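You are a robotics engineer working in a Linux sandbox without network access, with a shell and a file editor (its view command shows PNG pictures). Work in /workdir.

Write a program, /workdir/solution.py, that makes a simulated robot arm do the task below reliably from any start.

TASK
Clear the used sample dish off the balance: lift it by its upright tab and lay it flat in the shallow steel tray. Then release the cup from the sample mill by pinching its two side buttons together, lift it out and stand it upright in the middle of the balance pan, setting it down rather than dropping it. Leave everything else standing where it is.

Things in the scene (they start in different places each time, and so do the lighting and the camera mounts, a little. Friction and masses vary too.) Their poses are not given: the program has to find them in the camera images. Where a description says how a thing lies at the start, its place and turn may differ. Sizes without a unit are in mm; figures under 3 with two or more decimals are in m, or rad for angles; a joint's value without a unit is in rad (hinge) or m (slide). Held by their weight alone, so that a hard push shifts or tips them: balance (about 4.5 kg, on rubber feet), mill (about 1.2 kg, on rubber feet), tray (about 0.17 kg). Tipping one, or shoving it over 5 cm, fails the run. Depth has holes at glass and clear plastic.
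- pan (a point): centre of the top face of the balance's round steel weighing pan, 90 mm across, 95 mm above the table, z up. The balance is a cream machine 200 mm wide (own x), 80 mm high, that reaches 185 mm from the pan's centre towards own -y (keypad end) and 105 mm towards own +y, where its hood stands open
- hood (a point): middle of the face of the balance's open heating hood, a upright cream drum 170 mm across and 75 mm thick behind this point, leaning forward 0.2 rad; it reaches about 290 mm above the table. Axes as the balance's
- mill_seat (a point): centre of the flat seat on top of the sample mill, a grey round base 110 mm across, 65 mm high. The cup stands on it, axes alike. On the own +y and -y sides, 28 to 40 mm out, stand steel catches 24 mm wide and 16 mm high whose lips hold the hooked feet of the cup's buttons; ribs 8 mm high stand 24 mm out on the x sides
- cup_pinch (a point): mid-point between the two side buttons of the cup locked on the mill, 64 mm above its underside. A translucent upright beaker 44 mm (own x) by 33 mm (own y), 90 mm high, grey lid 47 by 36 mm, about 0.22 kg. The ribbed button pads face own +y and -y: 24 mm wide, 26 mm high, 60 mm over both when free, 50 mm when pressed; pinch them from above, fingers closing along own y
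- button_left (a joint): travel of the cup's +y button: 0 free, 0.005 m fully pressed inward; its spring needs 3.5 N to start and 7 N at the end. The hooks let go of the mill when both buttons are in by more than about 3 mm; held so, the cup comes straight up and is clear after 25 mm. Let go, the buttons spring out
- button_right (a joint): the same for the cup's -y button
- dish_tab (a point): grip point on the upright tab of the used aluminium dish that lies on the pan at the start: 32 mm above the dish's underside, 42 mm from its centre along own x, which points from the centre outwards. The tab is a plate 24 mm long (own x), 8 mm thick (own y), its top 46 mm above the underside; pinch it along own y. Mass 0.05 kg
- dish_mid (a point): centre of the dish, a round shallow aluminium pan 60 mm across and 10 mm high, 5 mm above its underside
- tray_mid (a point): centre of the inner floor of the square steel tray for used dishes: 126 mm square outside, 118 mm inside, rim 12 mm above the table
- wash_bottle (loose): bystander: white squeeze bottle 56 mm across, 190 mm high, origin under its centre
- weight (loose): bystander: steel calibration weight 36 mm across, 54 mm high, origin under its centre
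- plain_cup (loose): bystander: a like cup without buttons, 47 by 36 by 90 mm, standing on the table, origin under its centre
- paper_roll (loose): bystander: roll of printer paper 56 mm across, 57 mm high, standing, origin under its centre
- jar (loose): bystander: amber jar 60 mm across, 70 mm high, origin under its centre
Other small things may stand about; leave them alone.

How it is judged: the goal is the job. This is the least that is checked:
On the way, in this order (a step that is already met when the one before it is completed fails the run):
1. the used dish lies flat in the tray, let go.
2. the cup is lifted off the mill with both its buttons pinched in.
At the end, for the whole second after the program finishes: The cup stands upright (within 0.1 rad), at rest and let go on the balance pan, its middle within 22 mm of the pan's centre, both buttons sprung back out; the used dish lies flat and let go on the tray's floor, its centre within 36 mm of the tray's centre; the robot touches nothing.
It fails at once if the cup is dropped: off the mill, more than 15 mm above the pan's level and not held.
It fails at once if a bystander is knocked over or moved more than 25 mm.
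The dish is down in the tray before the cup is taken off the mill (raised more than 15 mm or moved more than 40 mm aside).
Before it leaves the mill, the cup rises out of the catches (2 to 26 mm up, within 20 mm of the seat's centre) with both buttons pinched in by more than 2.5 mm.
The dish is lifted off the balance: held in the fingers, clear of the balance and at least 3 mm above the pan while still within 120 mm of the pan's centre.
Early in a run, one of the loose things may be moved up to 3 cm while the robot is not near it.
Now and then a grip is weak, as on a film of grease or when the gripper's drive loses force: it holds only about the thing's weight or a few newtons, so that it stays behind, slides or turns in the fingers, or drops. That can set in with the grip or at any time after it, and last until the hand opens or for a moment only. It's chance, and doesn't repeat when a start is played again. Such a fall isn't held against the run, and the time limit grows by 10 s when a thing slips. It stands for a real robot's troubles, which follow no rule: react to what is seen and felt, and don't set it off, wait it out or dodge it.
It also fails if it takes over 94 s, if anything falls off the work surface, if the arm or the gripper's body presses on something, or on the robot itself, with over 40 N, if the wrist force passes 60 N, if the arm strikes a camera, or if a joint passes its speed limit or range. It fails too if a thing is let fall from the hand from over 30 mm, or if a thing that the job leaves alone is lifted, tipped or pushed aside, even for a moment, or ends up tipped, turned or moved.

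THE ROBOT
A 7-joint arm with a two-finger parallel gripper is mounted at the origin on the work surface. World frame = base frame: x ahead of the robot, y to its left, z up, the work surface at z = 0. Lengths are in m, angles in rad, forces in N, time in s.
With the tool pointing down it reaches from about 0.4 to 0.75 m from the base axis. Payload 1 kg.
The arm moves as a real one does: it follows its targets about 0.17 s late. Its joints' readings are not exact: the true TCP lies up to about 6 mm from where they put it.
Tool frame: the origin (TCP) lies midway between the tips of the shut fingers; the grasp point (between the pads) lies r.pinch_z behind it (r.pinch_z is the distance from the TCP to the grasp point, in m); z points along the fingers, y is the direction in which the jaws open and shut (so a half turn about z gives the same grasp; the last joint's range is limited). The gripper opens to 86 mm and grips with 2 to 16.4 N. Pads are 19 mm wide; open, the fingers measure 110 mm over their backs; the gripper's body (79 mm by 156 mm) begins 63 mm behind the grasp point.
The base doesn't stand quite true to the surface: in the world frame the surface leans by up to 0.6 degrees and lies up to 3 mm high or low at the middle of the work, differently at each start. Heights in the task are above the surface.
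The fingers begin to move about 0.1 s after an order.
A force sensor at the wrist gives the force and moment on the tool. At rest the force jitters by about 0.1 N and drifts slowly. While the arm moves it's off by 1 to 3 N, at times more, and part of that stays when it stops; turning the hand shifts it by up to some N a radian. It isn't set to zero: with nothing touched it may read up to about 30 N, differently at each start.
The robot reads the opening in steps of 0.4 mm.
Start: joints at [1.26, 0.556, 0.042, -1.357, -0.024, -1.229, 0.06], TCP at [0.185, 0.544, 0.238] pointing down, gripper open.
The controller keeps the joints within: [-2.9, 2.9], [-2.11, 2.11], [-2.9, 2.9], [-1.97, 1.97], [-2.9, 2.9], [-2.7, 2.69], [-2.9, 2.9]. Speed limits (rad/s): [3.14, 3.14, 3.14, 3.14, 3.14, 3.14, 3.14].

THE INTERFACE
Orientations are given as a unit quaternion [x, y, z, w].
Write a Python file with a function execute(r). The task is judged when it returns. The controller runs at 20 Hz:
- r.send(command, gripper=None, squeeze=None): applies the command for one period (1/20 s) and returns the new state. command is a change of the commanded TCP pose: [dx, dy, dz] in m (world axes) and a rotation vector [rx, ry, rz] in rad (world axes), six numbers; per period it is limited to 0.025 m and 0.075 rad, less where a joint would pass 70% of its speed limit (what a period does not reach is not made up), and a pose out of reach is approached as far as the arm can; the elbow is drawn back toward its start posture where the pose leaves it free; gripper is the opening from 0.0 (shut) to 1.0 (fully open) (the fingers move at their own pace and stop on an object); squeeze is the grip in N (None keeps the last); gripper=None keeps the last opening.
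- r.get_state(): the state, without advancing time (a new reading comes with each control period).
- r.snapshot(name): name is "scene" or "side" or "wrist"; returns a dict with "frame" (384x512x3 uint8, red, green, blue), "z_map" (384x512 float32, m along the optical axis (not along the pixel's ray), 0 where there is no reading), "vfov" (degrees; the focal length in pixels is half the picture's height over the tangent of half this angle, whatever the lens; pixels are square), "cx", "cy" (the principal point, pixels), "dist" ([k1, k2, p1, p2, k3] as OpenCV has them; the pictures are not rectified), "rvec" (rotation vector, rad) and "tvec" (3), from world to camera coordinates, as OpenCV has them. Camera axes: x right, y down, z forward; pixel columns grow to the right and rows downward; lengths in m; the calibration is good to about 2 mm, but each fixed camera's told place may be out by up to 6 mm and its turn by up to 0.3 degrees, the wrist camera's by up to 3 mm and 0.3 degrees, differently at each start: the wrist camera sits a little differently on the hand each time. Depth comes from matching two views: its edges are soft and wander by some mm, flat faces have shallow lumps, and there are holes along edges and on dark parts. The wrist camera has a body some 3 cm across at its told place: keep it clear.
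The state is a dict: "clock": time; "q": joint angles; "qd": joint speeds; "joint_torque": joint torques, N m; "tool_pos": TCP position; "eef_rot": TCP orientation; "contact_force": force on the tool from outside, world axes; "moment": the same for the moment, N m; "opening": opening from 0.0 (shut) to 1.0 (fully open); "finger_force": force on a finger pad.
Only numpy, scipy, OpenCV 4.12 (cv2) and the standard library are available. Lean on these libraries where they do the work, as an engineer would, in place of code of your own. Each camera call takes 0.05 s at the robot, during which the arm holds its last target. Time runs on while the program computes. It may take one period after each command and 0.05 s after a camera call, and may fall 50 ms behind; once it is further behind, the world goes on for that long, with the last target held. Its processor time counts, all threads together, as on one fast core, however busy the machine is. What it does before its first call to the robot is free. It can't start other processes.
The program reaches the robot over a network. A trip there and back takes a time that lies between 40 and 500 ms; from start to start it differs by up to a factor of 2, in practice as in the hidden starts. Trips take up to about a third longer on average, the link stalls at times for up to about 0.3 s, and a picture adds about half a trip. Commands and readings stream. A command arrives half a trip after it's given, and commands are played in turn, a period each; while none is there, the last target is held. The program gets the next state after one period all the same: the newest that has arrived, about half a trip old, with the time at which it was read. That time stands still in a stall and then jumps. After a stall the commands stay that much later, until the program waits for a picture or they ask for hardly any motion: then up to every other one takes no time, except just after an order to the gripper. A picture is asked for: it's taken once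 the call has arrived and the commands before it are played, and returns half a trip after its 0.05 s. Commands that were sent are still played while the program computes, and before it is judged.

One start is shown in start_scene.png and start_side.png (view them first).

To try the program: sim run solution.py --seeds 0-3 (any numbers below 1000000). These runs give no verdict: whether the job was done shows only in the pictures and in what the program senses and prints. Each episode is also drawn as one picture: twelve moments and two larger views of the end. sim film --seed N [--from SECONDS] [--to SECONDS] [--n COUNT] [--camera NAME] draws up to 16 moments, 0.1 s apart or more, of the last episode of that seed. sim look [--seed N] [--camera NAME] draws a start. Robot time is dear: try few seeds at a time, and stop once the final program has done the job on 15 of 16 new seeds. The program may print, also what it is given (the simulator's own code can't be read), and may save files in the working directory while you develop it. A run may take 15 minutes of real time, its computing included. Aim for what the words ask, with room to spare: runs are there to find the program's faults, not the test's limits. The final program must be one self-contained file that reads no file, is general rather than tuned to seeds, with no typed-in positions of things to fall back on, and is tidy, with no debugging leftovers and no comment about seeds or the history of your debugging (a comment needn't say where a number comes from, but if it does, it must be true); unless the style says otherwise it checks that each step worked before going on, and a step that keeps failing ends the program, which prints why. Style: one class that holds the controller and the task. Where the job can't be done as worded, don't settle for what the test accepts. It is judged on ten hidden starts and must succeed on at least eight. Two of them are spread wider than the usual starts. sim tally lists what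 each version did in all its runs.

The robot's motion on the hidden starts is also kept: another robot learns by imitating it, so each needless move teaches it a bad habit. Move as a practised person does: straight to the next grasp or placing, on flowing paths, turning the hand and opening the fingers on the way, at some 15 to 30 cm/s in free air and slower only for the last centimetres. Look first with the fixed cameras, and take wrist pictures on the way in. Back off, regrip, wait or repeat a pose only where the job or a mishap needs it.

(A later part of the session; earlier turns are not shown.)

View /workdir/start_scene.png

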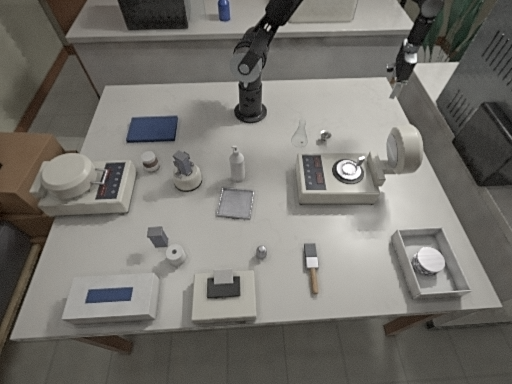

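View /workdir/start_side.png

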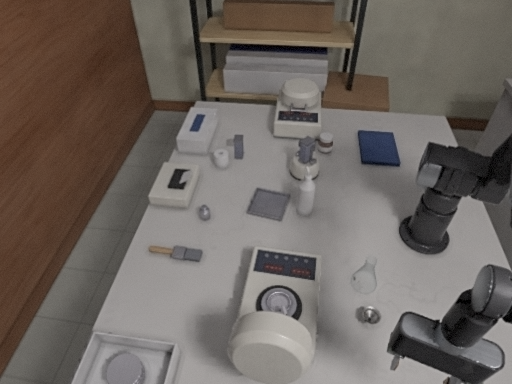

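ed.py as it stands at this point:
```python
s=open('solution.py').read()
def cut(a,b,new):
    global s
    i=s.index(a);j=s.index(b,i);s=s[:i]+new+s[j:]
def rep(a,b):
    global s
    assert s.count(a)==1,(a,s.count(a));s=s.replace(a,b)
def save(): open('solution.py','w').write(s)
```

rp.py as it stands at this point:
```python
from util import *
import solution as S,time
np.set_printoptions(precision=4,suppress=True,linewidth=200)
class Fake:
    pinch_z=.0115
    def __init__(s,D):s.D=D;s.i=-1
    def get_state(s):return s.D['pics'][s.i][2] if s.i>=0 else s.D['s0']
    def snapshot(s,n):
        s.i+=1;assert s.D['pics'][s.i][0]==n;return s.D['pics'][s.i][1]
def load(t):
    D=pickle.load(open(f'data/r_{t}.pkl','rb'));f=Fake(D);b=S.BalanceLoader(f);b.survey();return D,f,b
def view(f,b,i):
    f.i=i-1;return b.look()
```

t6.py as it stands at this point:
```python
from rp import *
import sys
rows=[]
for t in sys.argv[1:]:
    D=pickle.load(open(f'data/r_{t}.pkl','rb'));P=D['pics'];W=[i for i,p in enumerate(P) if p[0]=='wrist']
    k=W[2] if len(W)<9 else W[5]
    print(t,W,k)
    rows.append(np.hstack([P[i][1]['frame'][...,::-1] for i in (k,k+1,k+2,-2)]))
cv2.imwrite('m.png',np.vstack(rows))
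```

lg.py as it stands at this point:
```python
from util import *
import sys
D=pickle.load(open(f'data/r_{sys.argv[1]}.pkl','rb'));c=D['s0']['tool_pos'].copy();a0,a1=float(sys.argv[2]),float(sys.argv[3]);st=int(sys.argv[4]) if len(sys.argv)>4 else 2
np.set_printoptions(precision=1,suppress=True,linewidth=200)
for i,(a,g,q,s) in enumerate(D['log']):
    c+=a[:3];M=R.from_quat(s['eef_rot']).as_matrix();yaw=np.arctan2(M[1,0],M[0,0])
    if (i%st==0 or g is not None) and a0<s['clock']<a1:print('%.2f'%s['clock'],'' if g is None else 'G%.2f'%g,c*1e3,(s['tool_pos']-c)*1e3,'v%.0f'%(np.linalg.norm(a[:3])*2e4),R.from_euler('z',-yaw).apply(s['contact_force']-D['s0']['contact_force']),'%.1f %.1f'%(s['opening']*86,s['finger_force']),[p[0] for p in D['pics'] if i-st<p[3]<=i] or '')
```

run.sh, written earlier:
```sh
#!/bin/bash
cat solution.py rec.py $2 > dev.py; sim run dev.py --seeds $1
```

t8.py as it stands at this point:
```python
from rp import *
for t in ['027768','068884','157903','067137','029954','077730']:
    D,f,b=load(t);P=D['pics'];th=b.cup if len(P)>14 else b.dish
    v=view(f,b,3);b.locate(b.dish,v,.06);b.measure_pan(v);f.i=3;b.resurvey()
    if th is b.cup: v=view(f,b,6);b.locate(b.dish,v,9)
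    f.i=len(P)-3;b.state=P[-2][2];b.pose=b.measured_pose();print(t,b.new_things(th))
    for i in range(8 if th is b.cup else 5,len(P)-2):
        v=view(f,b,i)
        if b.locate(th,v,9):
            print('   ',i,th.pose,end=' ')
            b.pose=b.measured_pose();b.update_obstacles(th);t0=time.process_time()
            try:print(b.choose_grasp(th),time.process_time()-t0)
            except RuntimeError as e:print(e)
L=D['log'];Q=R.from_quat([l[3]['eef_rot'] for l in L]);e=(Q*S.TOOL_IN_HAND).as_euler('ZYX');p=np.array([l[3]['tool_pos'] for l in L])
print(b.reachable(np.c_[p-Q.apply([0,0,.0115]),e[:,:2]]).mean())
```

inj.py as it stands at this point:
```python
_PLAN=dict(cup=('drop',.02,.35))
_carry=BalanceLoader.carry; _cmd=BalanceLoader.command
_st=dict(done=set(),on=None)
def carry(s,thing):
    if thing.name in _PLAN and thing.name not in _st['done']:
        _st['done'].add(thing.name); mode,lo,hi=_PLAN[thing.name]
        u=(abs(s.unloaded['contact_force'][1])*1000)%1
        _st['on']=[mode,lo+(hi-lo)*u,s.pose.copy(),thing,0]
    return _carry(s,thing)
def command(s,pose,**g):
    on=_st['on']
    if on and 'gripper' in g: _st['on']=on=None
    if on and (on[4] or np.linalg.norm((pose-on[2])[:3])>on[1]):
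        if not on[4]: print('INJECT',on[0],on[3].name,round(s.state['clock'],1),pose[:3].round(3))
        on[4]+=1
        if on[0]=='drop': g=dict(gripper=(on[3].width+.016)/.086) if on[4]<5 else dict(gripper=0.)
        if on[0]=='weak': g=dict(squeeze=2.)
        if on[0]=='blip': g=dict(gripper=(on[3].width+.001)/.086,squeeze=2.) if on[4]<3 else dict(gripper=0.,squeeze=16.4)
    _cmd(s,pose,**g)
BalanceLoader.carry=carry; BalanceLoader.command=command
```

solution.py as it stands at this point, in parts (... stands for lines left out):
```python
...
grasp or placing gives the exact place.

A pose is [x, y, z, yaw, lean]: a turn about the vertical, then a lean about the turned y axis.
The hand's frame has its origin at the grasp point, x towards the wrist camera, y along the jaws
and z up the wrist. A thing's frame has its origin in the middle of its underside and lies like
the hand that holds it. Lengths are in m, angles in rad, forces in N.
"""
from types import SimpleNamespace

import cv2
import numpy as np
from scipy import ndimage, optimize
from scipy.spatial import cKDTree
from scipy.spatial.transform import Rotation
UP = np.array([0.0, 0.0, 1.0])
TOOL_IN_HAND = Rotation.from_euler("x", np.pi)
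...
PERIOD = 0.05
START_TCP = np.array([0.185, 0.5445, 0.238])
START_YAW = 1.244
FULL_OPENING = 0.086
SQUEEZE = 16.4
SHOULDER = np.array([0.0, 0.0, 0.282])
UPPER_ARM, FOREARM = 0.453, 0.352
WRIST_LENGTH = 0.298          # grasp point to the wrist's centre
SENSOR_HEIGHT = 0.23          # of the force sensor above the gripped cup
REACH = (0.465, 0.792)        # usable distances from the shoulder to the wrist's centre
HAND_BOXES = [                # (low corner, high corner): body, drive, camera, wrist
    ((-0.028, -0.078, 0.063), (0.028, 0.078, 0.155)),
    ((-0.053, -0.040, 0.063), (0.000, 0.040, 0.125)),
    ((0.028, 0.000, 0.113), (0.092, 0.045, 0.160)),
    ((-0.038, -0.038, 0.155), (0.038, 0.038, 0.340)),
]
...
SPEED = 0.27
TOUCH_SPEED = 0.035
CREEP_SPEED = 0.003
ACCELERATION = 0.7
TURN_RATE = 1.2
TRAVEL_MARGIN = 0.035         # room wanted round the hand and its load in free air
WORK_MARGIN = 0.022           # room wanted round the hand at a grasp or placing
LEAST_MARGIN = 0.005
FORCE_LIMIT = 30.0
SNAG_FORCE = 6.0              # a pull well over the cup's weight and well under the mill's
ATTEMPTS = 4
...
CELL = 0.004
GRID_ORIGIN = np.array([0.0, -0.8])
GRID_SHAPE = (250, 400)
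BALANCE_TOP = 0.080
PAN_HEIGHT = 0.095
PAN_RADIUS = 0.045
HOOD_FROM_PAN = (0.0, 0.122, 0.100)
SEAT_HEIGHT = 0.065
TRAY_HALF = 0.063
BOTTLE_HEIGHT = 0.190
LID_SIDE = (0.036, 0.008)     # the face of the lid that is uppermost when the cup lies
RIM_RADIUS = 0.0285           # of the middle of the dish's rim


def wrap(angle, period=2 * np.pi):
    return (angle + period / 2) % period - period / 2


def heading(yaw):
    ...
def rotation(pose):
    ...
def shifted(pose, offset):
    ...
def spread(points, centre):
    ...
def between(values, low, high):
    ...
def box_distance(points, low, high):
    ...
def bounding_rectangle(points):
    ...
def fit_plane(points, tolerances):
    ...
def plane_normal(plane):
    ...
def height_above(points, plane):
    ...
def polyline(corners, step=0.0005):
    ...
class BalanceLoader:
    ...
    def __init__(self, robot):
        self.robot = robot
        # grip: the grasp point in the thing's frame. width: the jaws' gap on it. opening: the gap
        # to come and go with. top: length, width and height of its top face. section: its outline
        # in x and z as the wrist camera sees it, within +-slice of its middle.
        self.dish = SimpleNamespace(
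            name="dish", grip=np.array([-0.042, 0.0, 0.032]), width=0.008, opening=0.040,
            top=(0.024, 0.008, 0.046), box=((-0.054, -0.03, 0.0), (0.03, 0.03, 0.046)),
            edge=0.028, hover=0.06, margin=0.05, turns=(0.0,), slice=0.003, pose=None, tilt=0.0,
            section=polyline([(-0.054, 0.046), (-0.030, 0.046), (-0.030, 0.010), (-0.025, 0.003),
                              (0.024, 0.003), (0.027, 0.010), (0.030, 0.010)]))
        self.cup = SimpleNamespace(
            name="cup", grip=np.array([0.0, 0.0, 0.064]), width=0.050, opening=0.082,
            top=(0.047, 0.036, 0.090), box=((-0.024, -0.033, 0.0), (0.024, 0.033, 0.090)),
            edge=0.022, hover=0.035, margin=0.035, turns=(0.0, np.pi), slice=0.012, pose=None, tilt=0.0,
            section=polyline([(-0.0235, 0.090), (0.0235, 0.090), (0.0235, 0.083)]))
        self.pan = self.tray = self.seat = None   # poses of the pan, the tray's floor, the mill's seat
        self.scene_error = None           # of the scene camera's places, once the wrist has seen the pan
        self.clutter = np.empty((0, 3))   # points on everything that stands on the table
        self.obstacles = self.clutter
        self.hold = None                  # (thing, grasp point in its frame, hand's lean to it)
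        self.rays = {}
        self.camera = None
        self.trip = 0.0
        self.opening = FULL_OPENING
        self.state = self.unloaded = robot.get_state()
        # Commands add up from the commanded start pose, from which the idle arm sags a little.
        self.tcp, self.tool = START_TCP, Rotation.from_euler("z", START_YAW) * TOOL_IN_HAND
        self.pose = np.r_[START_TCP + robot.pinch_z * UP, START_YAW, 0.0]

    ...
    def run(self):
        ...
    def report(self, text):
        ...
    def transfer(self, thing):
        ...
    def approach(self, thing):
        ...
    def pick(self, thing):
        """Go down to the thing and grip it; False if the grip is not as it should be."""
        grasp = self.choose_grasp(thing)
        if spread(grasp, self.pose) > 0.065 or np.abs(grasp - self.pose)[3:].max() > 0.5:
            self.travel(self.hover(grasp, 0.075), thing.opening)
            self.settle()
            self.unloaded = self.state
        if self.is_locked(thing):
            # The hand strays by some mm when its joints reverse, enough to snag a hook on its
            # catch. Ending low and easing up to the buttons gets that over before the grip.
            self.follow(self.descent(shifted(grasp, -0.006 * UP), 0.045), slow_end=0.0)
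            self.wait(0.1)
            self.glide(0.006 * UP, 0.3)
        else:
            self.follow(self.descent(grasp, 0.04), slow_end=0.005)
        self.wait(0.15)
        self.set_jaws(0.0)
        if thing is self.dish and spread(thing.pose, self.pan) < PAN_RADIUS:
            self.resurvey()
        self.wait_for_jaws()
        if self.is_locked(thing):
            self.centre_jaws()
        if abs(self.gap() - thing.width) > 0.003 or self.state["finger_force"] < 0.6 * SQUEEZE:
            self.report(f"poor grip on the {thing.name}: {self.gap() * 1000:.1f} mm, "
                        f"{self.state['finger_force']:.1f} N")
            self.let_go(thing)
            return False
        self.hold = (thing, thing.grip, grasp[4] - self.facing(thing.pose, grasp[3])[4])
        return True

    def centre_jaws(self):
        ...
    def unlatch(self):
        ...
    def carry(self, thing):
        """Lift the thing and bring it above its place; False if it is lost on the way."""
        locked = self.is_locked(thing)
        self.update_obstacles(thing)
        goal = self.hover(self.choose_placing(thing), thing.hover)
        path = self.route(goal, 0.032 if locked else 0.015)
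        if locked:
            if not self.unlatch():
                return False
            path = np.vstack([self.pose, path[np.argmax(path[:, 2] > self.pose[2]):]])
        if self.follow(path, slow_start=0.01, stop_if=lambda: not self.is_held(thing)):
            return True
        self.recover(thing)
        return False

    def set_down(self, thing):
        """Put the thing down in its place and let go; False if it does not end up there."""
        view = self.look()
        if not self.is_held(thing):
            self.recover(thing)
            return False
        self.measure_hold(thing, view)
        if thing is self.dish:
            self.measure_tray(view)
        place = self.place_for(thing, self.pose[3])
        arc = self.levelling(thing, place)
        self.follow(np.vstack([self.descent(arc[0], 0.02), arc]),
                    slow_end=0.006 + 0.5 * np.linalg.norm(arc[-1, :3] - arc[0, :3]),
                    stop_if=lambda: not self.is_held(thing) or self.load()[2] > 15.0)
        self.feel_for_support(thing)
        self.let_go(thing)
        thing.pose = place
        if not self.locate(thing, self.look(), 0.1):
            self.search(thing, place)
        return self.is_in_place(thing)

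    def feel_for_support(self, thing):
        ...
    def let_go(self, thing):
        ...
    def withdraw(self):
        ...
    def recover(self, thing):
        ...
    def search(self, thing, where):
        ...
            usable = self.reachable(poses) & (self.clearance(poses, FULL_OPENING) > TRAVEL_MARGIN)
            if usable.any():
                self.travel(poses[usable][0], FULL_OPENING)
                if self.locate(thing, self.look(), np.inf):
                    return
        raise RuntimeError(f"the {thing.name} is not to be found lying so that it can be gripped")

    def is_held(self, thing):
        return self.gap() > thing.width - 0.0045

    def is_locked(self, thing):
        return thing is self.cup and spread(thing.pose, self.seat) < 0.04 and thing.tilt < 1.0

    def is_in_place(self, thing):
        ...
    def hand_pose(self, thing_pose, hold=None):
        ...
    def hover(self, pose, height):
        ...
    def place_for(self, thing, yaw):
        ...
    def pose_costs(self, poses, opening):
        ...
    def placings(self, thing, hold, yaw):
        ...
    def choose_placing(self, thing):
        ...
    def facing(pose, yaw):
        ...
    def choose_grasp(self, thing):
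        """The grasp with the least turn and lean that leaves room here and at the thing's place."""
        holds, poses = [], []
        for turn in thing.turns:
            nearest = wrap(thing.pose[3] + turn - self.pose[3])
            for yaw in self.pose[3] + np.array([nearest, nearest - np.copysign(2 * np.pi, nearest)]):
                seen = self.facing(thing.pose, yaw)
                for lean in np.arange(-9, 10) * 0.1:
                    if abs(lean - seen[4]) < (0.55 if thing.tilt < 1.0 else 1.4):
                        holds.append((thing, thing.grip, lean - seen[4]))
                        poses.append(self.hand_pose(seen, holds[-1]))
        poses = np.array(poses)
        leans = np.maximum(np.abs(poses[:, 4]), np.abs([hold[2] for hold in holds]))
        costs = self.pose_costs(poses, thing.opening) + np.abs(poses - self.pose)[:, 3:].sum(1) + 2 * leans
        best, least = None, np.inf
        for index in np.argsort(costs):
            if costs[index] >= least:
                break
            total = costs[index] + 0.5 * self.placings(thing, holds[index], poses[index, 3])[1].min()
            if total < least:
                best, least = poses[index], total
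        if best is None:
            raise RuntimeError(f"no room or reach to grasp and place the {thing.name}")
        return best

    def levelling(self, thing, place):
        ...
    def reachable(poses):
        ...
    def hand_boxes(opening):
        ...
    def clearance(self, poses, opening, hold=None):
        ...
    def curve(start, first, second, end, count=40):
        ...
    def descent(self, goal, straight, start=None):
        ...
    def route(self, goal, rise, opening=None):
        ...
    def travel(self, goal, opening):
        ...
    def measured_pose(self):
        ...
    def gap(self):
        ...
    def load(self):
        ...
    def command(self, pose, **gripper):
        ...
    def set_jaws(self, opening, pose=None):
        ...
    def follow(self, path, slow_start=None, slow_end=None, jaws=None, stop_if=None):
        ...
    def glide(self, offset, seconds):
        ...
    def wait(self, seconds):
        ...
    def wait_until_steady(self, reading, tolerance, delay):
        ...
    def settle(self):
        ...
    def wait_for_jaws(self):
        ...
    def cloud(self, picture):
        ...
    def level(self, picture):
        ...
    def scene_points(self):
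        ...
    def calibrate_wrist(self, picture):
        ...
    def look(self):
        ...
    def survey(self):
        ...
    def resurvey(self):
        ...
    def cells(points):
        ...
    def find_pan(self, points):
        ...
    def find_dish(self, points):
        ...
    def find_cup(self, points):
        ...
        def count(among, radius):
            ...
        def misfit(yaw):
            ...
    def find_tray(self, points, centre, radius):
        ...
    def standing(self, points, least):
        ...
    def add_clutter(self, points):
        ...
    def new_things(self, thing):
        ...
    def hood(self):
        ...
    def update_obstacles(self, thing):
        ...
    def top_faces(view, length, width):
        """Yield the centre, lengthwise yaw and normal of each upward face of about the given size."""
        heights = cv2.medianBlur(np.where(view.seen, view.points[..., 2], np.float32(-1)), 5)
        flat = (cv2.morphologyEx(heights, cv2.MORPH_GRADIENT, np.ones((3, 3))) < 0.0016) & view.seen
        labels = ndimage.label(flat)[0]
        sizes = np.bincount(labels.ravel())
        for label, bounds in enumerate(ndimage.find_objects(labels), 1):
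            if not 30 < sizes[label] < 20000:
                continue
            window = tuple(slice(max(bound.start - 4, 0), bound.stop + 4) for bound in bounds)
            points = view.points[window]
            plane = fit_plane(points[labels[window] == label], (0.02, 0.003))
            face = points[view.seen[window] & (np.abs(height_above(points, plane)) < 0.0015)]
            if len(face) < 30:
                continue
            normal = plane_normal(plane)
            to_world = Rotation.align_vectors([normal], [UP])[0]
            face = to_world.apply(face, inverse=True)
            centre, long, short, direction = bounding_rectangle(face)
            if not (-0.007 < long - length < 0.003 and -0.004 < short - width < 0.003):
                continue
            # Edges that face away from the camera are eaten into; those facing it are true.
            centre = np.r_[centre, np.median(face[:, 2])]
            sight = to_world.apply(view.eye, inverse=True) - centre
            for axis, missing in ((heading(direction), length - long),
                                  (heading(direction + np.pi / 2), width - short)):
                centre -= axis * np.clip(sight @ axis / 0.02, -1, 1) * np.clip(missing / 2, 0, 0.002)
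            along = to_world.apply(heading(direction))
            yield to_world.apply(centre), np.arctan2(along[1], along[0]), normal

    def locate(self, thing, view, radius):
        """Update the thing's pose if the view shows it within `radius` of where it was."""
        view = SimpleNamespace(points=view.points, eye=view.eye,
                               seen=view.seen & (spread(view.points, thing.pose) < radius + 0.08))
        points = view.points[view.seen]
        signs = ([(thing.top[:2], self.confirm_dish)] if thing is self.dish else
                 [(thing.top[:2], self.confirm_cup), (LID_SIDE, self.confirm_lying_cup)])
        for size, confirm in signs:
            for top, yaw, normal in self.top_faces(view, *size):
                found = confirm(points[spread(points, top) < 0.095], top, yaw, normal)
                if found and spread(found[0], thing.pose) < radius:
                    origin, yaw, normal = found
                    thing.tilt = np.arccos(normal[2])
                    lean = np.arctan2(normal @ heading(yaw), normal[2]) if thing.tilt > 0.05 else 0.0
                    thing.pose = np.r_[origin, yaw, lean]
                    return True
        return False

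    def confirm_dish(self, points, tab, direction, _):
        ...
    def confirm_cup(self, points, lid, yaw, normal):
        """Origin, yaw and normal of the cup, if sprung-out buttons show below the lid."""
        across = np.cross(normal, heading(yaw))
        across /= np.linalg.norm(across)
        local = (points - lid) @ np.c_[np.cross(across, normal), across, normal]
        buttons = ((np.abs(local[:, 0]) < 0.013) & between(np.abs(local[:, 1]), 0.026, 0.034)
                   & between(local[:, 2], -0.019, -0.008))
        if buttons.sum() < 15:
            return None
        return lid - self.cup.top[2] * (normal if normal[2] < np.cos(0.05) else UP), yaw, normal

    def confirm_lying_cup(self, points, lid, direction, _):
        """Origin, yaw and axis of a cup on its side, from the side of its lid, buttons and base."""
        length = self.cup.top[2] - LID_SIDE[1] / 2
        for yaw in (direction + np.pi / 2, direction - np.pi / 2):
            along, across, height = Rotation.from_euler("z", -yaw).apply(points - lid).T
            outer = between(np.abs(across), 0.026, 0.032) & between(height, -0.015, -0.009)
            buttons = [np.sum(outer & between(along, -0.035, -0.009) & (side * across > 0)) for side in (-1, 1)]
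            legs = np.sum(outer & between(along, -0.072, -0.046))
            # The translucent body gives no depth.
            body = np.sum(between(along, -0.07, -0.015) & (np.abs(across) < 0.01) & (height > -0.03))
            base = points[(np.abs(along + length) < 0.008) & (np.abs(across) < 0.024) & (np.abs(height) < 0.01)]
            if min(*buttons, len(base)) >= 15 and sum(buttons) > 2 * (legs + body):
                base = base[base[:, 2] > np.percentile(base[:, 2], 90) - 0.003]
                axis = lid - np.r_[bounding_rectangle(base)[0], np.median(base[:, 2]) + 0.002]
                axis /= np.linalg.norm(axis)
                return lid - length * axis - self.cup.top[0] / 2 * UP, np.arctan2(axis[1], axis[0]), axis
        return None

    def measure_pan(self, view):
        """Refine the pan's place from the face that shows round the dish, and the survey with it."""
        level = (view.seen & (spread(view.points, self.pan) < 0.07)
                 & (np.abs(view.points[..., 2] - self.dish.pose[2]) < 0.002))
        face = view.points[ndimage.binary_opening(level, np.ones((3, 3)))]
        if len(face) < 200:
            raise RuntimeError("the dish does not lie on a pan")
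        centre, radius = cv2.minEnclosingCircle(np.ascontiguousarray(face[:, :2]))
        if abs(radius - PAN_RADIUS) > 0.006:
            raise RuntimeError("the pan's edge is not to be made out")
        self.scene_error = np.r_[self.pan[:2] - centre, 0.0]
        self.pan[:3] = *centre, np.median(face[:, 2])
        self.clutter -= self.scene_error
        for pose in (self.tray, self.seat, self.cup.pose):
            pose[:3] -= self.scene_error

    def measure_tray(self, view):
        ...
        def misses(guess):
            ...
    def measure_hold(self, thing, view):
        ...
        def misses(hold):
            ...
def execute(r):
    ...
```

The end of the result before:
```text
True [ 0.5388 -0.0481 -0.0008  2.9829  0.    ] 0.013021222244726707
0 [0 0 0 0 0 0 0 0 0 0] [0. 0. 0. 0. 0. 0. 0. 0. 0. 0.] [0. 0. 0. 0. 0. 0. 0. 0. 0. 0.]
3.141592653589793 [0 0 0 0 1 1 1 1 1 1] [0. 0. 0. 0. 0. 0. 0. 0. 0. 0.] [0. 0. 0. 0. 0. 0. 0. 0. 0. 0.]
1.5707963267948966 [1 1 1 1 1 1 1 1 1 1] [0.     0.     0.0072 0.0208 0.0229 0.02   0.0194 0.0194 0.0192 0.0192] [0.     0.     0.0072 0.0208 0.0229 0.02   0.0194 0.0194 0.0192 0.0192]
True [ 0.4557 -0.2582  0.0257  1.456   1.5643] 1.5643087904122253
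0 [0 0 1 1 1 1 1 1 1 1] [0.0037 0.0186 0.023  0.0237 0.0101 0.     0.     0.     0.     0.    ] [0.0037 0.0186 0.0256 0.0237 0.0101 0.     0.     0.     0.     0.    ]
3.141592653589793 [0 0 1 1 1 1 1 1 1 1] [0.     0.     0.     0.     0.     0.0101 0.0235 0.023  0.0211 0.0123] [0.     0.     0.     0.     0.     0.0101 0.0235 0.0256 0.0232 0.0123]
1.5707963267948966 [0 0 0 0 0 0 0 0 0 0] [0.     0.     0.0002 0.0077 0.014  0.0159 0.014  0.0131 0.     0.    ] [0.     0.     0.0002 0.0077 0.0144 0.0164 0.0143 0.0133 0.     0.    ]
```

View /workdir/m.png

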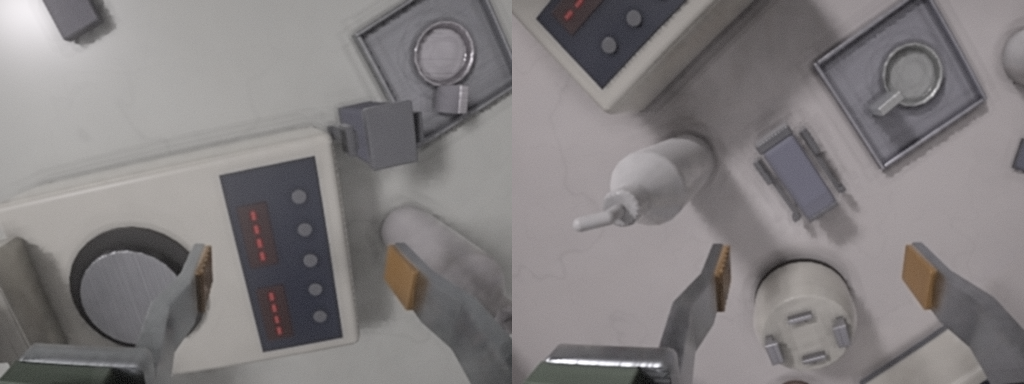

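```bash
cd /workdir; python3 - <<'E'
from ed import *
cut("    def confirm_lying_cup","    def measure_pan(",'''    def confirm_lying_cup(self, points, lid, direction, _, button_up=False):
        """The cup on its side, if its buttons and base lie as they should beside the lid's edge."""
        length = self.cup.top[2] - LID_THICKNESS / 2
        depth = self.cup.top[1 if button_up else 0] / 2
        for yaw in (direction + np.pi / 2, direction - np.pi / 2):
            along, across, height = Rotation.from_euler("z", -yaw).apply(points - lid).T
            if button_up:
                outer = (np.abs(across) < 0.012) & between(height, 0.009, 0.017)
                flank = between(np.abs(across), 0.013, 0.019) & (np.abs(height) < 0.003)
            else:
                outer = between(np.abs(across), 0.026, 0.032) & between(height, -0.015, -0.009)
                flank = (np.abs(across) < 0.01) & (height > -0.03)
            buttons = [np.sum(outer & between(along, -0.035, -0.009) & (side * across > 0)) for side in (-1, 1)]
            # Further along, the legs are slimmer than the buttons and the body gives no depth.
            misfits = np.sum((outer | flank) & between(along, -0.07, -0.046))
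            base = points[(np.abs(along + length) < 0.008) & (np.abs(across) < 0.028) & (np.abs(height) < 0.01)]
            if min(*buttons, len(base)) >= 15 and sum(buttons) > 2 * misfits:
                base = base[base[:, 2] > np.median(base[:, 2]) - 0.002]
                axis = lid - np.r_[bounding_rectangle(base)[0], np.median(base[:, 2]) + 0.002]
                axis /= np.linalg.norm(axis)
                yaw = np.arctan2(axis[1], axis[0])
                self.cup.sides = UP if button_up else heading(yaw + np.pi / 2)
                return lid - length * axis - depth * UP, yaw, axis
        return None

''')
rep("""        signs = ([(thing.top[:2], self.confirm_dish)] if thing is self.dish else
                 [(thing.top[:2], self.confirm_cup), (LID_SIDE, self.confirm_lying_cup)])
""","""        length, width, _ = thing.top
        signs = [((length, width), self.confirm_dish)] if thing is self.dish else [
            ((length, width), self.confirm_cup),
            ((width, LID_THICKNESS), self.confirm_lying_cup),
            ((length, LID_THICKNESS), partial(self.confirm_lying_cup, button_up=True))]
""")
rep("LID_SIDE = (0.036, 0.008)     # the face of the lid that is uppermost when the cup lies\n","LID_THICKNESS = 0.008\nCUP_BODY = 0.044              # across the sides that have no buttons\n")
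rep("from types import","from functools import partial\nfrom types import")
rep("        return lid - self.cup.top[2] * (normal if","        self.cup.sides = across\n        return lid - self.cup.top[2] * (normal if")
s=open('solution.py').read() if 0 else None
import ed
ed.s=ed.s.replace("self.cup.sides","self.button_axis")
rep("""        for turn in thing.turns:
""","""        # The cup can be gripped from either end and, once it stands free, across its body too.
        turns = 1 if thing is self.dish else 2 if self.is_locked(thing) or thing.tilt > 0.05 else 4
        for turn in np.arange(turns) * 2 * np.pi / turns:
""")
rep("(0.55 if thing.tilt < 1.0 else 1.4)","(0.55 if thing.tilt < 1.0 else 1.65)")
rep("turns=(0.0,), ","");rep("turns=(0.0, np.pi), ","")
rep("box=((-0.024, -0.033, 0.0), (0.024, 0.033, 0.090))","box=((-0.03, -0.033, 0.0), (0.03, 0.033, 0.090))")
rep("""        if abs(self.gap() - thing.width) > 0.003 or""","""        on_body = thing is self.cup and abs(self.button_axis @ heading(grasp[3] + np.pi / 2)) < 0.5
        self.grip_width = CUP_BODY if on_body else thing.width
        if abs(self.gap() - self.grip_width) > 0.003 or""")
rep("""    def is_held(self, thing):
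        return self.gap() > thing.width - 0.0045""","""    def is_held(self):
        return self.gap() > self.grip_width - 0.0045""")
ed.s=ed.s.replace("self.is_held(thing)","self.is_held()")
rep("        self.rays = {}\n","        self.grip_width = 0.0\n        self.button_axis = None\n        self.rays = {}\n")
save()
E
sed -i "s/for t in \[.*\]:/for t in ['027768','068884','067137','134097']:/; s/len(P)>14/True/; s/^        v=view(f,b,i)/        if P[i][0]!='wrist':continue\n        v=view(f,b,i)/" t8.py; python3 t8.py
```

```text
027768 [array([ 0.5273, -0.0447]), array([ 0.3384, -0.3113]), array([ 0.2113, -0.4574]), array([ 0.3091, -0.5798]), array([0.3498, 0.0429])]
    8 [ 0.5388 -0.0481 -0.0008  2.9829  0.    ] [ 0.5388 -0.0481  0.0632 -1.7295 -0.1   ] 0.1268053809999996
068884 [array([0.539 , 0.3266]), array([0.7674, 0.1816])]
    8 [0.537  0.0344 0.1167 1.9706 1.5936] [ 0.5121  0.0934  0.1153 -1.171  -0.8   ] 0.025029719999999145
    12 [0.5368 0.0332 0.117  1.9561 1.5963] [ 0.5128  0.0925  0.1153 -1.1855 -0.8   ] 0.02541322000000079
    15 [0.5375 0.035  0.1168 1.9852 1.59  ] [ 0.5118  0.0936  0.1156 -1.1564 -0.8   ] 0.025478429000001412
    16 [0.5363 0.0339 0.117  1.9806 1.5933] [ 0.5108  0.0926  0.1156 -1.161  -0.8   ] 0.06316152200000147
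067137 [array([ 0.5579, -0.0761])]
    8 [ 0.5382 -0.1335  0.0362  1.2147  1.5838] [ 0.5605 -0.0735  0.0354  1.2147  0.8   ] 0.03144825099999693
    10 [ 0.5379 -0.1333  0.0359  1.2402  1.5828] [ 0.5587 -0.0728  0.0352  1.2402  0.8   ] 0.029160799999999654
    13 [ 0.5384 -0.1342  0.036   1.235   1.5884] [ 0.5595 -0.0738  0.0348  1.235   0.8   ] 0.032800869999999094
    15 [ 0.5377 -0.1322  0.0361  1.2224  1.5827] [ 0.5596 -0.0721  0.0354  1.2224  0.8   ] 0.061181730000001266
134097 [array([ 0.4711, -0.2042]), array([ 0.3371, -0.3569]), array([ 0.4319, -0.2092])]
    8 [ 0.4557 -0.2582  0.0257  1.456   1.5643] no room or reach to grasp and place the cup
1.0
```

```bash
cd /workdir; cat > t10.py <<'E'
from rp import *
D,f,b=load('068884');v=view(f,b,10)
o=S.bounding_rectangle
def br(p):
    r=o(p);print('  rect',r[0],round(r[1],4),round(r[2],4),np.median(p[:,2]));return r
S.bounding_rectangle=br
for x in b.top_faces(v,.047,.008):print(x)
E
python3 t10.py
```

```text
  rect [0.5418 0.1797] 0.1046 0.0793 0.08554187645492745
  rect [0.52   0.1806] 0.0879 0.0844 0.09863599675572635
  rect [0.5411 0.0571] 0.0183 0.004 0.1500028708888275
  rect [0.5054 0.109 ] 0.0456 0.0112 0.13083059297590213
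  rect [0.4778 0.1748] 0.0937 0.0365 0.08744183794089172
  rect [0.5128 0.0915] 0.0263 0.0245 0.1424619725119844
  rect [0.5249 0.0601] 0.0451 0.0182 0.14203347691080176
  rect [0.5323 0.0441] 0.0145 0.0049 0.15065993990384607
  rect [0.5134 0.0631] 0.0098 0.0039 0.14801615013869948
  rect [0.2724 0.1826] 0.2036 0.1698 0.002994179829125989
  rect [ 0.4064 -0.1029] 0.0266 0.0069 -0.1642174652591886
```

```bash
cd /workdir; sed -i 's/-0.004 < short - width < 0.003/-0.004 < short - width < 0.0045/' solution.py; source inj.sh; inj "dict(cup=('drop',.02,.35))"; ./run.sh 15,16,18 inj.py | grep -v drawn;  inj "dict(cup=('drop',.002,.025),dish=('drop',.002,.02))"; ./run.sh 21-23 inj.py | grep -v drawn; inj "dict(cup=('weak',.002,.1),dish=('weak',.002,.1))"; ./run.sh 24-26 inj.py | grep -v drawn
```

```text
seed 15: ran (22.03 s, 0.54 s of it while the program computed)
  peaks (forces smoothed over 0.04 s; joint_speed as a share of its limit): {'wrist_N': 7.67, 'joint_speed': 0.27}
  printed:
     11.1 s  the dish is in its place
    INJECT drop cup 17.5 [ 0.487 -0.168  0.199]
     18.1 s  the cup slipped out of the grip
     20.1 s  stopped: no room or reach to grasp and place the cup
    TAG 027768
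seed 16: ran (28.6 s, 0.62 s of it while the program computed)
  peaks (forces smoothed over 0.04 s; joint_speed as a share of its limit): {'wrist_N': 5.66, 'joint_speed': 0.32}
  printed:
     11.6 s  the dish is in its place
    INJECT drop cup 17.6 [ 0.614 -0.185  0.193]
     18.3 s  the cup slipped out of the grip
     26.5 s  stopped: no clear path
    TAG 068884
seed 18: ran (36.89 s, 0.48 s of it while the program computed)
  peaks (forces smoothed over 0.04 s; joint_speed as a share of its limit): {'wrist_N': 3.19, 'joint_speed': 0.44}
  printed:
     10.3 s  the dish is in its place
    INJECT drop cup 17.1 [ 0.509 -0.101  0.206]
     17.7 s  the cup slipped out of the grip
     33.6 s  the cup is in its place
     35.1 s  done
    TAG 067137
3 run
seed 21: ran (39.11 s, 0.7 s of it while the program computed)
  peaks (forces smoothed over 0.04 s; joint_speed as a share of its limit): {'wrist_N': 6.09, 'joint_speed': 0.35}
  printed:
    INJECT drop dish 5.8 [0.433 0.276 0.146]
      6.5 s  the dish slipped out of the grip
     24.9 s  the dish is in its place
    INJECT drop cup 30.0 [ 0.387 -0.302  0.153]
     33.3 s  the cup has shifted in the grip, turning by -0.01 rad
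     35.6 s  the cup is in its place
     37.1 s  done
    TAG 077149
seed 22: ran (24.35 s, 0.46 s of it while the program computed)
  peaks (forces smoothed over 0.04 s; joint_speed as a share of its limit): {'wrist_N': 3.95, 'joint_speed': 0.43}
  printed:
    INJECT drop dish 5.4 [0.49  0.306 0.135]
      8.2 s  the dish has shifted in the grip, turning by 0.00 rad
     10.6 s  the dish is in its place
    INJECT drop cup 15.7 [ 0.432 -0.248  0.152]
     18.8 s  the cup has shifted in the grip, turning by 0.01 rad
     21.0 s  the cup is in its place
     22.5 s  done
    TAG 052039
seed 23: ran (31.26 s, 0.78 s of it while the program computed)
  peaks (forces smoothed over 0.04 s; joint_speed as a share of its limit): {'wrist_N': 3.32, 'joint_speed': 0.23}
  printed:
    INJECT drop dish 6.7 [0.548 0.239 0.151]
      7.3 s  the dish slipped out of the grip
     18.0 s  the dish is in its place
    INJECT drop cup 23.1 [ 0.553 -0.132  0.149]
     25.4 s  the cup has shifted in the grip, turning by -0.01 rad
     27.7 s  the cup is in its place
     29.2 s  done
    TAG 163831
3 run
seed 24: ran (25.47 s, 0.31 s of it while the program computed)
  peaks (forces smoothed over 0.04 s; joint_speed as a share of its limit): {'wrist_N': 4.74, 'joint_speed': 0.44}
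  printed:
    INJECT weak dish 5.9 [0.455 0.111 0.15 ]
     11.0 s  the dish is in its place
    INJECT weak cup 16.8 [ 0.656 -0.161  0.181]
     18.6 s  the cup has shifted in the grip, turning by -0.07 rad
     21.9 s  the cup is in its place
     23.6 s  done
    TAG 023812
seed 25: ran (21.12 s, 0.62 s of it while the program computed)
  peaks (forces smoothed over 0.04 s; joint_speed as a share of its limit): {'wrist_N': 3.6, 'joint_speed': 0.27}
  printed:
    INJECT weak dish 6.6 [0.579 0.182 0.232]
     11.8 s  the dish is in its place
    INJECT weak cup 17.2 [ 0.625 -0.201  0.184]
     17.5 s  the cup slipped out of the grip
     19.3 s  stopped: no room or reach to grasp and place the cup
    TAG 009709
seed 26: ran (26.49 s, 0.38 s of it while the program computed)
  peaks (forces smoothed over 0.04 s; joint_speed as a share of its limit): {'wrist_N': 5.17, 'joint_speed': 0.26}
  printed:
    INJECT weak dish 6.3 [0.579 0.256 0.17 ]
      8.1 s  the dish has shifted in the grip, turning by 0.23 rad
     12.5 s  the dish is in its place
    INJECT weak cup 17.8 [ 0.595 -0.273  0.149]
     23.0 s  the cup is in its place
     24.6 s  done
    TAG 068258
3 run
```

```bash
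cd /workdir; cat > t6.py <<'E'
from rp import *
import sys
rows=[]
for a in sys.argv[1:]:
    t,k=a.split(':');D=pickle.load(open(f'data/r_{t}.pkl','rb'));P=D['pics'];k=int(k)
    print(t,[(i,p[0][:2],round(p[2]['clock'],1)) for i,p in enumerate(P)])
    rows.append(np.hstack([P[min(i,len(P)-1)][1]['frame'][...,::-1] for i in (k,k+1,k+2,-2)]))
cv2.imwrite('m.png',np.vstack(rows))
E
python3 t6.py 027768:8 068884:8 009709:8 077149:5 163831:5; python3 lg.py 009709 16 19 2
```

View /workdir/m.png

```text
027768 [(0, 'sc', 0.2), (1, 'si', 0.4), (2, 'wr', 0.7), (3, 'wr', 3.4), (4, 'sc', 5.0), (5, 'wr', 8.2), (6, 'wr', 11.1), (7, 'wr', 13.4), (8, 'wr', 20.1), (9, 'sc', 20.4), (10, 'si', 20.7)]
068884 [(0, 'sc', 0.3), (1, 'si', 0.6), (2, 'wr', 0.9), (3, 'wr', 3.9), (4, 'sc', 5.4), (5, 'wr', 9.2), (6, 'wr', 11.6), (7, 'wr', 13.9), (8, 'wr', 20.5), (9, 'sc', 20.9), (10, 'wr', 22.1), (11, 'sc', 26.9), (12, 'si', 27.2)]
009709 [(0, 'sc', 0.1), (1, 'si', 0.4), (2, 'wr', 0.6), (3, 'wr', 3.5), (4, 'sc', 5.2), (5, 'wr', 9.6), (6, 'wr', 11.8), (7, 'wr', 13.8), (8, 'wr', 19.3), (9, 'sc', 19.5), (10, 'si', 19.8)]
077149 [(0, 'sc', 0.2), (1, 'si', 0.5), (2, 'wr', 0.8), (3, 'wr', 3.4), (4, 'sc', 5.1), (5, 'wr', 7.4), (6, 'sc', 7.7), (7, 'wr', 11.1), (8, 'wr', 13.3), (9, 'wr', 15.8), (10, 'wr', 17.5), (11, 'sc', 19.0), (12, 'wr', 22.5), (13, 'wr', 24.9), (14, 'wr', 27.0), (15, 'wr', 33.3), (16, 'wr', 35.6), (17, 'sc', 37.4), (18, 'si', 37.7)]
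163831 [(0, 'sc', 0.2), (1, 'si', 0.5), (2, 'wr', 0.9), (3, 'wr', 4.2), (4, 'sc', 5.8), (5, 'wr', 8.6), (6, 'wr', 9.7), (7, 'sc', 11.3), (8, 'wr', 15.8), (9, 'wr', 18.0), (10, 'wr', 20.1), (11, 'wr', 25.4), (12, 'wr', 27.7), (13, 'sc', 29.6), (14, 'si', 29.9)]
16.06  [ 623.4 -239.3  120.9] [ 2.1  3.1 -1. ] v18 [ 0.   0.5 -2.3] 49.1 16.3 
16.18  [ 623.4 -239.3  122.7] [ 1.9  3.3 -2.1] v18 [-0.3  0.4 -2.7] 49.1 16.3 
16.27  [ 623.4 -239.3  123.8] [ 2.2  3.2 -1.7] v4 [-0.1  0.2 -2.3] 49.1 16.3 
16.37  [ 623.4 -239.3  123.8] [2.3 3.  0.3] v0 [-0.1  0.8 -2.6] 49.1 16.3 
16.47  [ 623.4 -239.3  125.4] [2.4 3.  0.4] v22 [ 0.1  0.3 -2.4] 49.1 16.3 
16.57  [ 623.4 -239.3  128.8] [ 2.4  2.9 -2.1] v35 [-0.1  0.4 -2.5] 49.1 16.3 
16.68  [ 623.4 -239.3  132.3] [ 2.1  3.1 -5.2] v35 [-0.1  0.4 -2.5] 49.1 16.3 
16.75  [ 623.4 -239.3  136.2] [ 2.   3.2 -7.8] v41 [-0.6  0.2 -2.1] 49.1 16.3 
16.87  [ 623.4 -239.3  141.7] [ 2.3  2.9 -9.5] v60 [ 0.2  0.4 -2.3] 49.1 16.3 
16.97  [ 623.4 -238.6  149.7] [  2.3   2.1 -13.9] v88 [ 0.2 -0.1 -2.7] 49.1 16.3 
17.07  [ 623.3 -231.9  158.8] [  2.   -4.7 -18.9] v128 [ 0.3  0.5 -2.6] 49.1 16.3 
17.18  [ 623.2 -215.6  166.5] [  1.8 -21.2 -20.2] v199 [ 0.2  0.4 -2.7] 49.1 16.3 
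17.27  [ 623.1 -191.7  172.8] [  1.5 -44.3 -18.5] v260 [-0.2 -0.6 -3.8] 49.1 16.3 
17.37  [ 622.9 -165.2  177.5] [  3.  -63.1 -14.5] v270 [-1.7  0.2 -0.5] 63.5 0.0 
17.48  [ 622.7 -138.4  181. ] [  6.8 -69.7  -7.8] v270 [-0.8  2.1 -0.5] 40.1 1.3 
17.57  [ 622.7 -138.4  181. ] [  7.4 -47.7  -1. ] v0 [-0.9 -0.2  1.1] 9.4 0.0 
17.68  [ 622.7 -138.4  181. ] [  6.5 -19.2   4.1] v0 [-0.2  0.1 -0.2] 1.1 0.0 
17.77  [ 622.7 -138.4  181. ] [7.9 1.6 7.2] v0 [ 1.7  0.7 -0.1] 0.4 0.0 
17.88  [ 622.7 -138.4  181. ] [5.3 2.8 6.1] v0 [-0.5  0.8  0.3] 0.4 0.0 
17.96  [ 622.7 -138.4  181. ] [2.9 0.2 4.8] v0 [-0.6  0.1  0.5] 0.4 0.0 
18.07  [ 622.7 -138.4  181. ] [3.1 2.2 4.3] v0 [0.7 0.4 0.4] 0.4 0.0 
18.17  [ 622.7 -138.4  181. ] [2.3 1.5 3.9] v0 [-0.  -0.   0.1] 0.4 0.0 
18.27  [ 622.7 -138.4  181. ] [2.4 1.9 3.8] v0 [0.5 0.3 0.2] 0.4 0.0 
18.32 G0.95 [ 622.7 -138.4  181. ] [2.4 2.3 3.7] v0 [0.2 0.1 0.4] 0.4 0.0 
18.38  [ 622.7 -138.4  181. ] [2.3 2.3 3.6] v0 [-0.1  0.   0.1] 0.4 0.0 
18.48  [ 622.7 -138.4  181. ] [2.3 2.2 3.6] v0 [-0.1  0.2  0.1] 0.4 0.0 
18.57  [ 622.7 -138.4  181. ] [2.3 2.6 3.6] v0 [-0.1  0.3  0.4] 5.4 0.0 
18.68  [ 622.7 -138.4  181. ] [2.3 2.6 3.6] v0 [-0.3  0.1  0.1] 23.1 0.0 
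18.77  [ 622.7 -138.4  181. ] [2.3 2.7 3.5] v0 [-0.3 -0.   0.1] 41.5 0.0 
18.88  [ 622.7 -138.4  181. ] [2.3 2.7 3.6] v0 [-0.2  0.   0.2] 59.6 0.0 
18.96  [ 622.7 -138.4  181. ] [2.3 2.7 3.5] v0 [-0.2  0.1  0.3] 74.7 0.0
```

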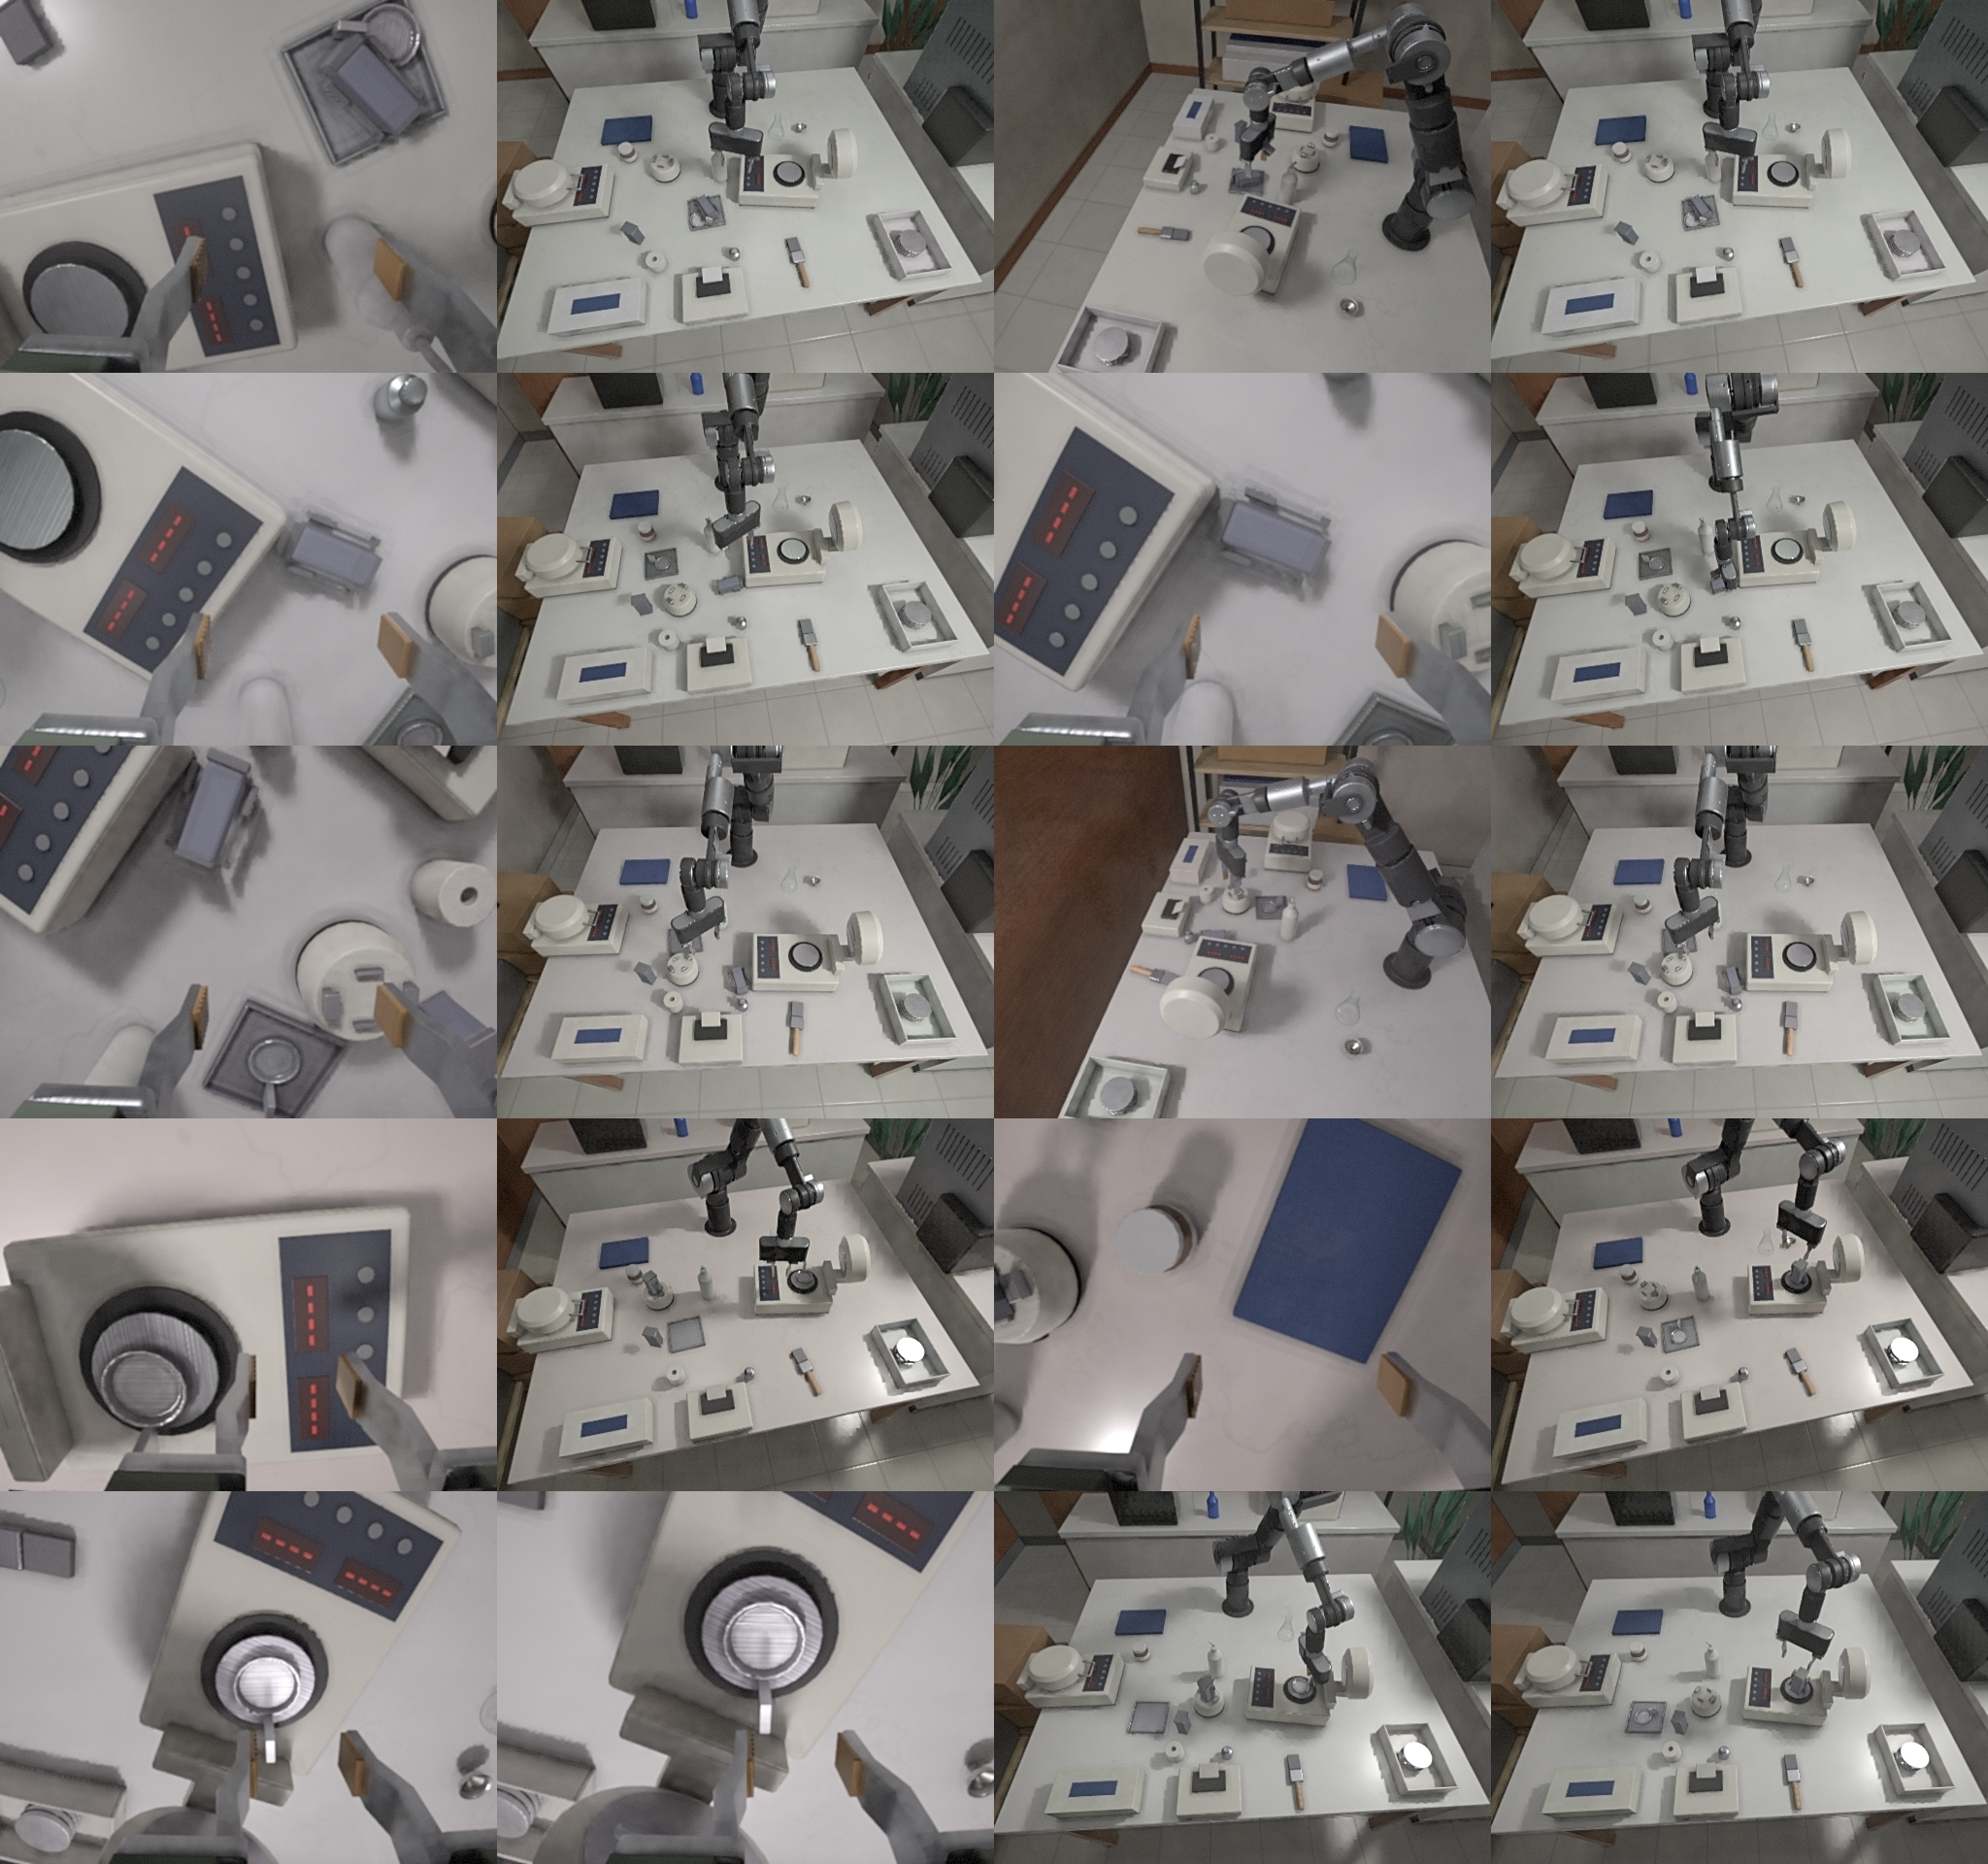

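```bash
cd /workdir; cat > t11.py <<'E'
from rp import *
D,f,b=load('068884');P=D['pics'];th=b.cup
v=view(f,b,3);b.locate(b.dish,v,.06);b.measure_pan(v);f.i=3;b.resurvey();v=view(f,b,6);b.locate(b.dish,v,9)
v=view(f,b,10);print(b.locate(th,v,9),th.pose);b.update_obstacles(th)
b.state=D['log'][-1][3];b.pose=b.measured_pose();print(b.pose,b.gap())
b.hold=(th,th.grip,b.pose[4]-b.facing(th.pose,b.pose[3])[4]);g=b.hover(b.choose_placing(th),.035);print(g)
for top in(.22,.3):
  a=b.curve(b.pose,np.r_[b.pose[:2],top],np.r_[g[:2],top],g);print(b.reachable(a)*1,b.clearance(a,.05,b.hold))
E
python3 t11.py
```

```text
True [ 0.6008 -0.1096  0.0284  1.7418  1.5654]
[ 0.5884 -0.0464  0.0287  1.7414 -0.0004] 0.04908655599719429
[ 0.5186  0.1718  0.1992  2.265  -1.5659]
[1 1 1 1 1 1 1 1 1 1 1 1 1 1 1 1 1 1 1 1 1 1 1 1 1 1 1 1 1 1 1 1 1 1 1 1 1 1 1 1] [0.0053 0.     0.     0.     0.     0.     0.     0.0044 0.0135 0.0213 0.0277 0.0324 0.0353 0.0362 0.0355 0.0342 0.0359 0.0374 0.0294 0.0208 0.0144 0.0118 0.0075 0.0061 0.0073 0.0029 0.0044 0.0062
 0.0082 0.0103 0.0124 0.0146 0.0166 0.0186 0.0204 0.0219 0.0225 0.021  0.0201 0.0198]
[1 1 1 1 1 1 1 1 1 1 1 1 1 1 1 1 1 1 1 1 1 1 1 1 1 1 1 1 1 1 1 1 1 1 1 1 1 1 1 1] [0.0053 0.     0.     0.     0.0014 0.0109 0.0251 0.0394 0.052  0.06   0.06   0.06   0.06   0.06   0.06   0.053  0.0463 0.0417 0.0395 0.0384 0.0358 0.0318 0.0268 0.0212 0.0163 0.0109 0.0104 0.0122
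 0.0142 0.0163 0.0184 0.0206 0.0226 0.0246 0.0241 0.0229 0.0231 0.0212 0.0202 0.0198]
```

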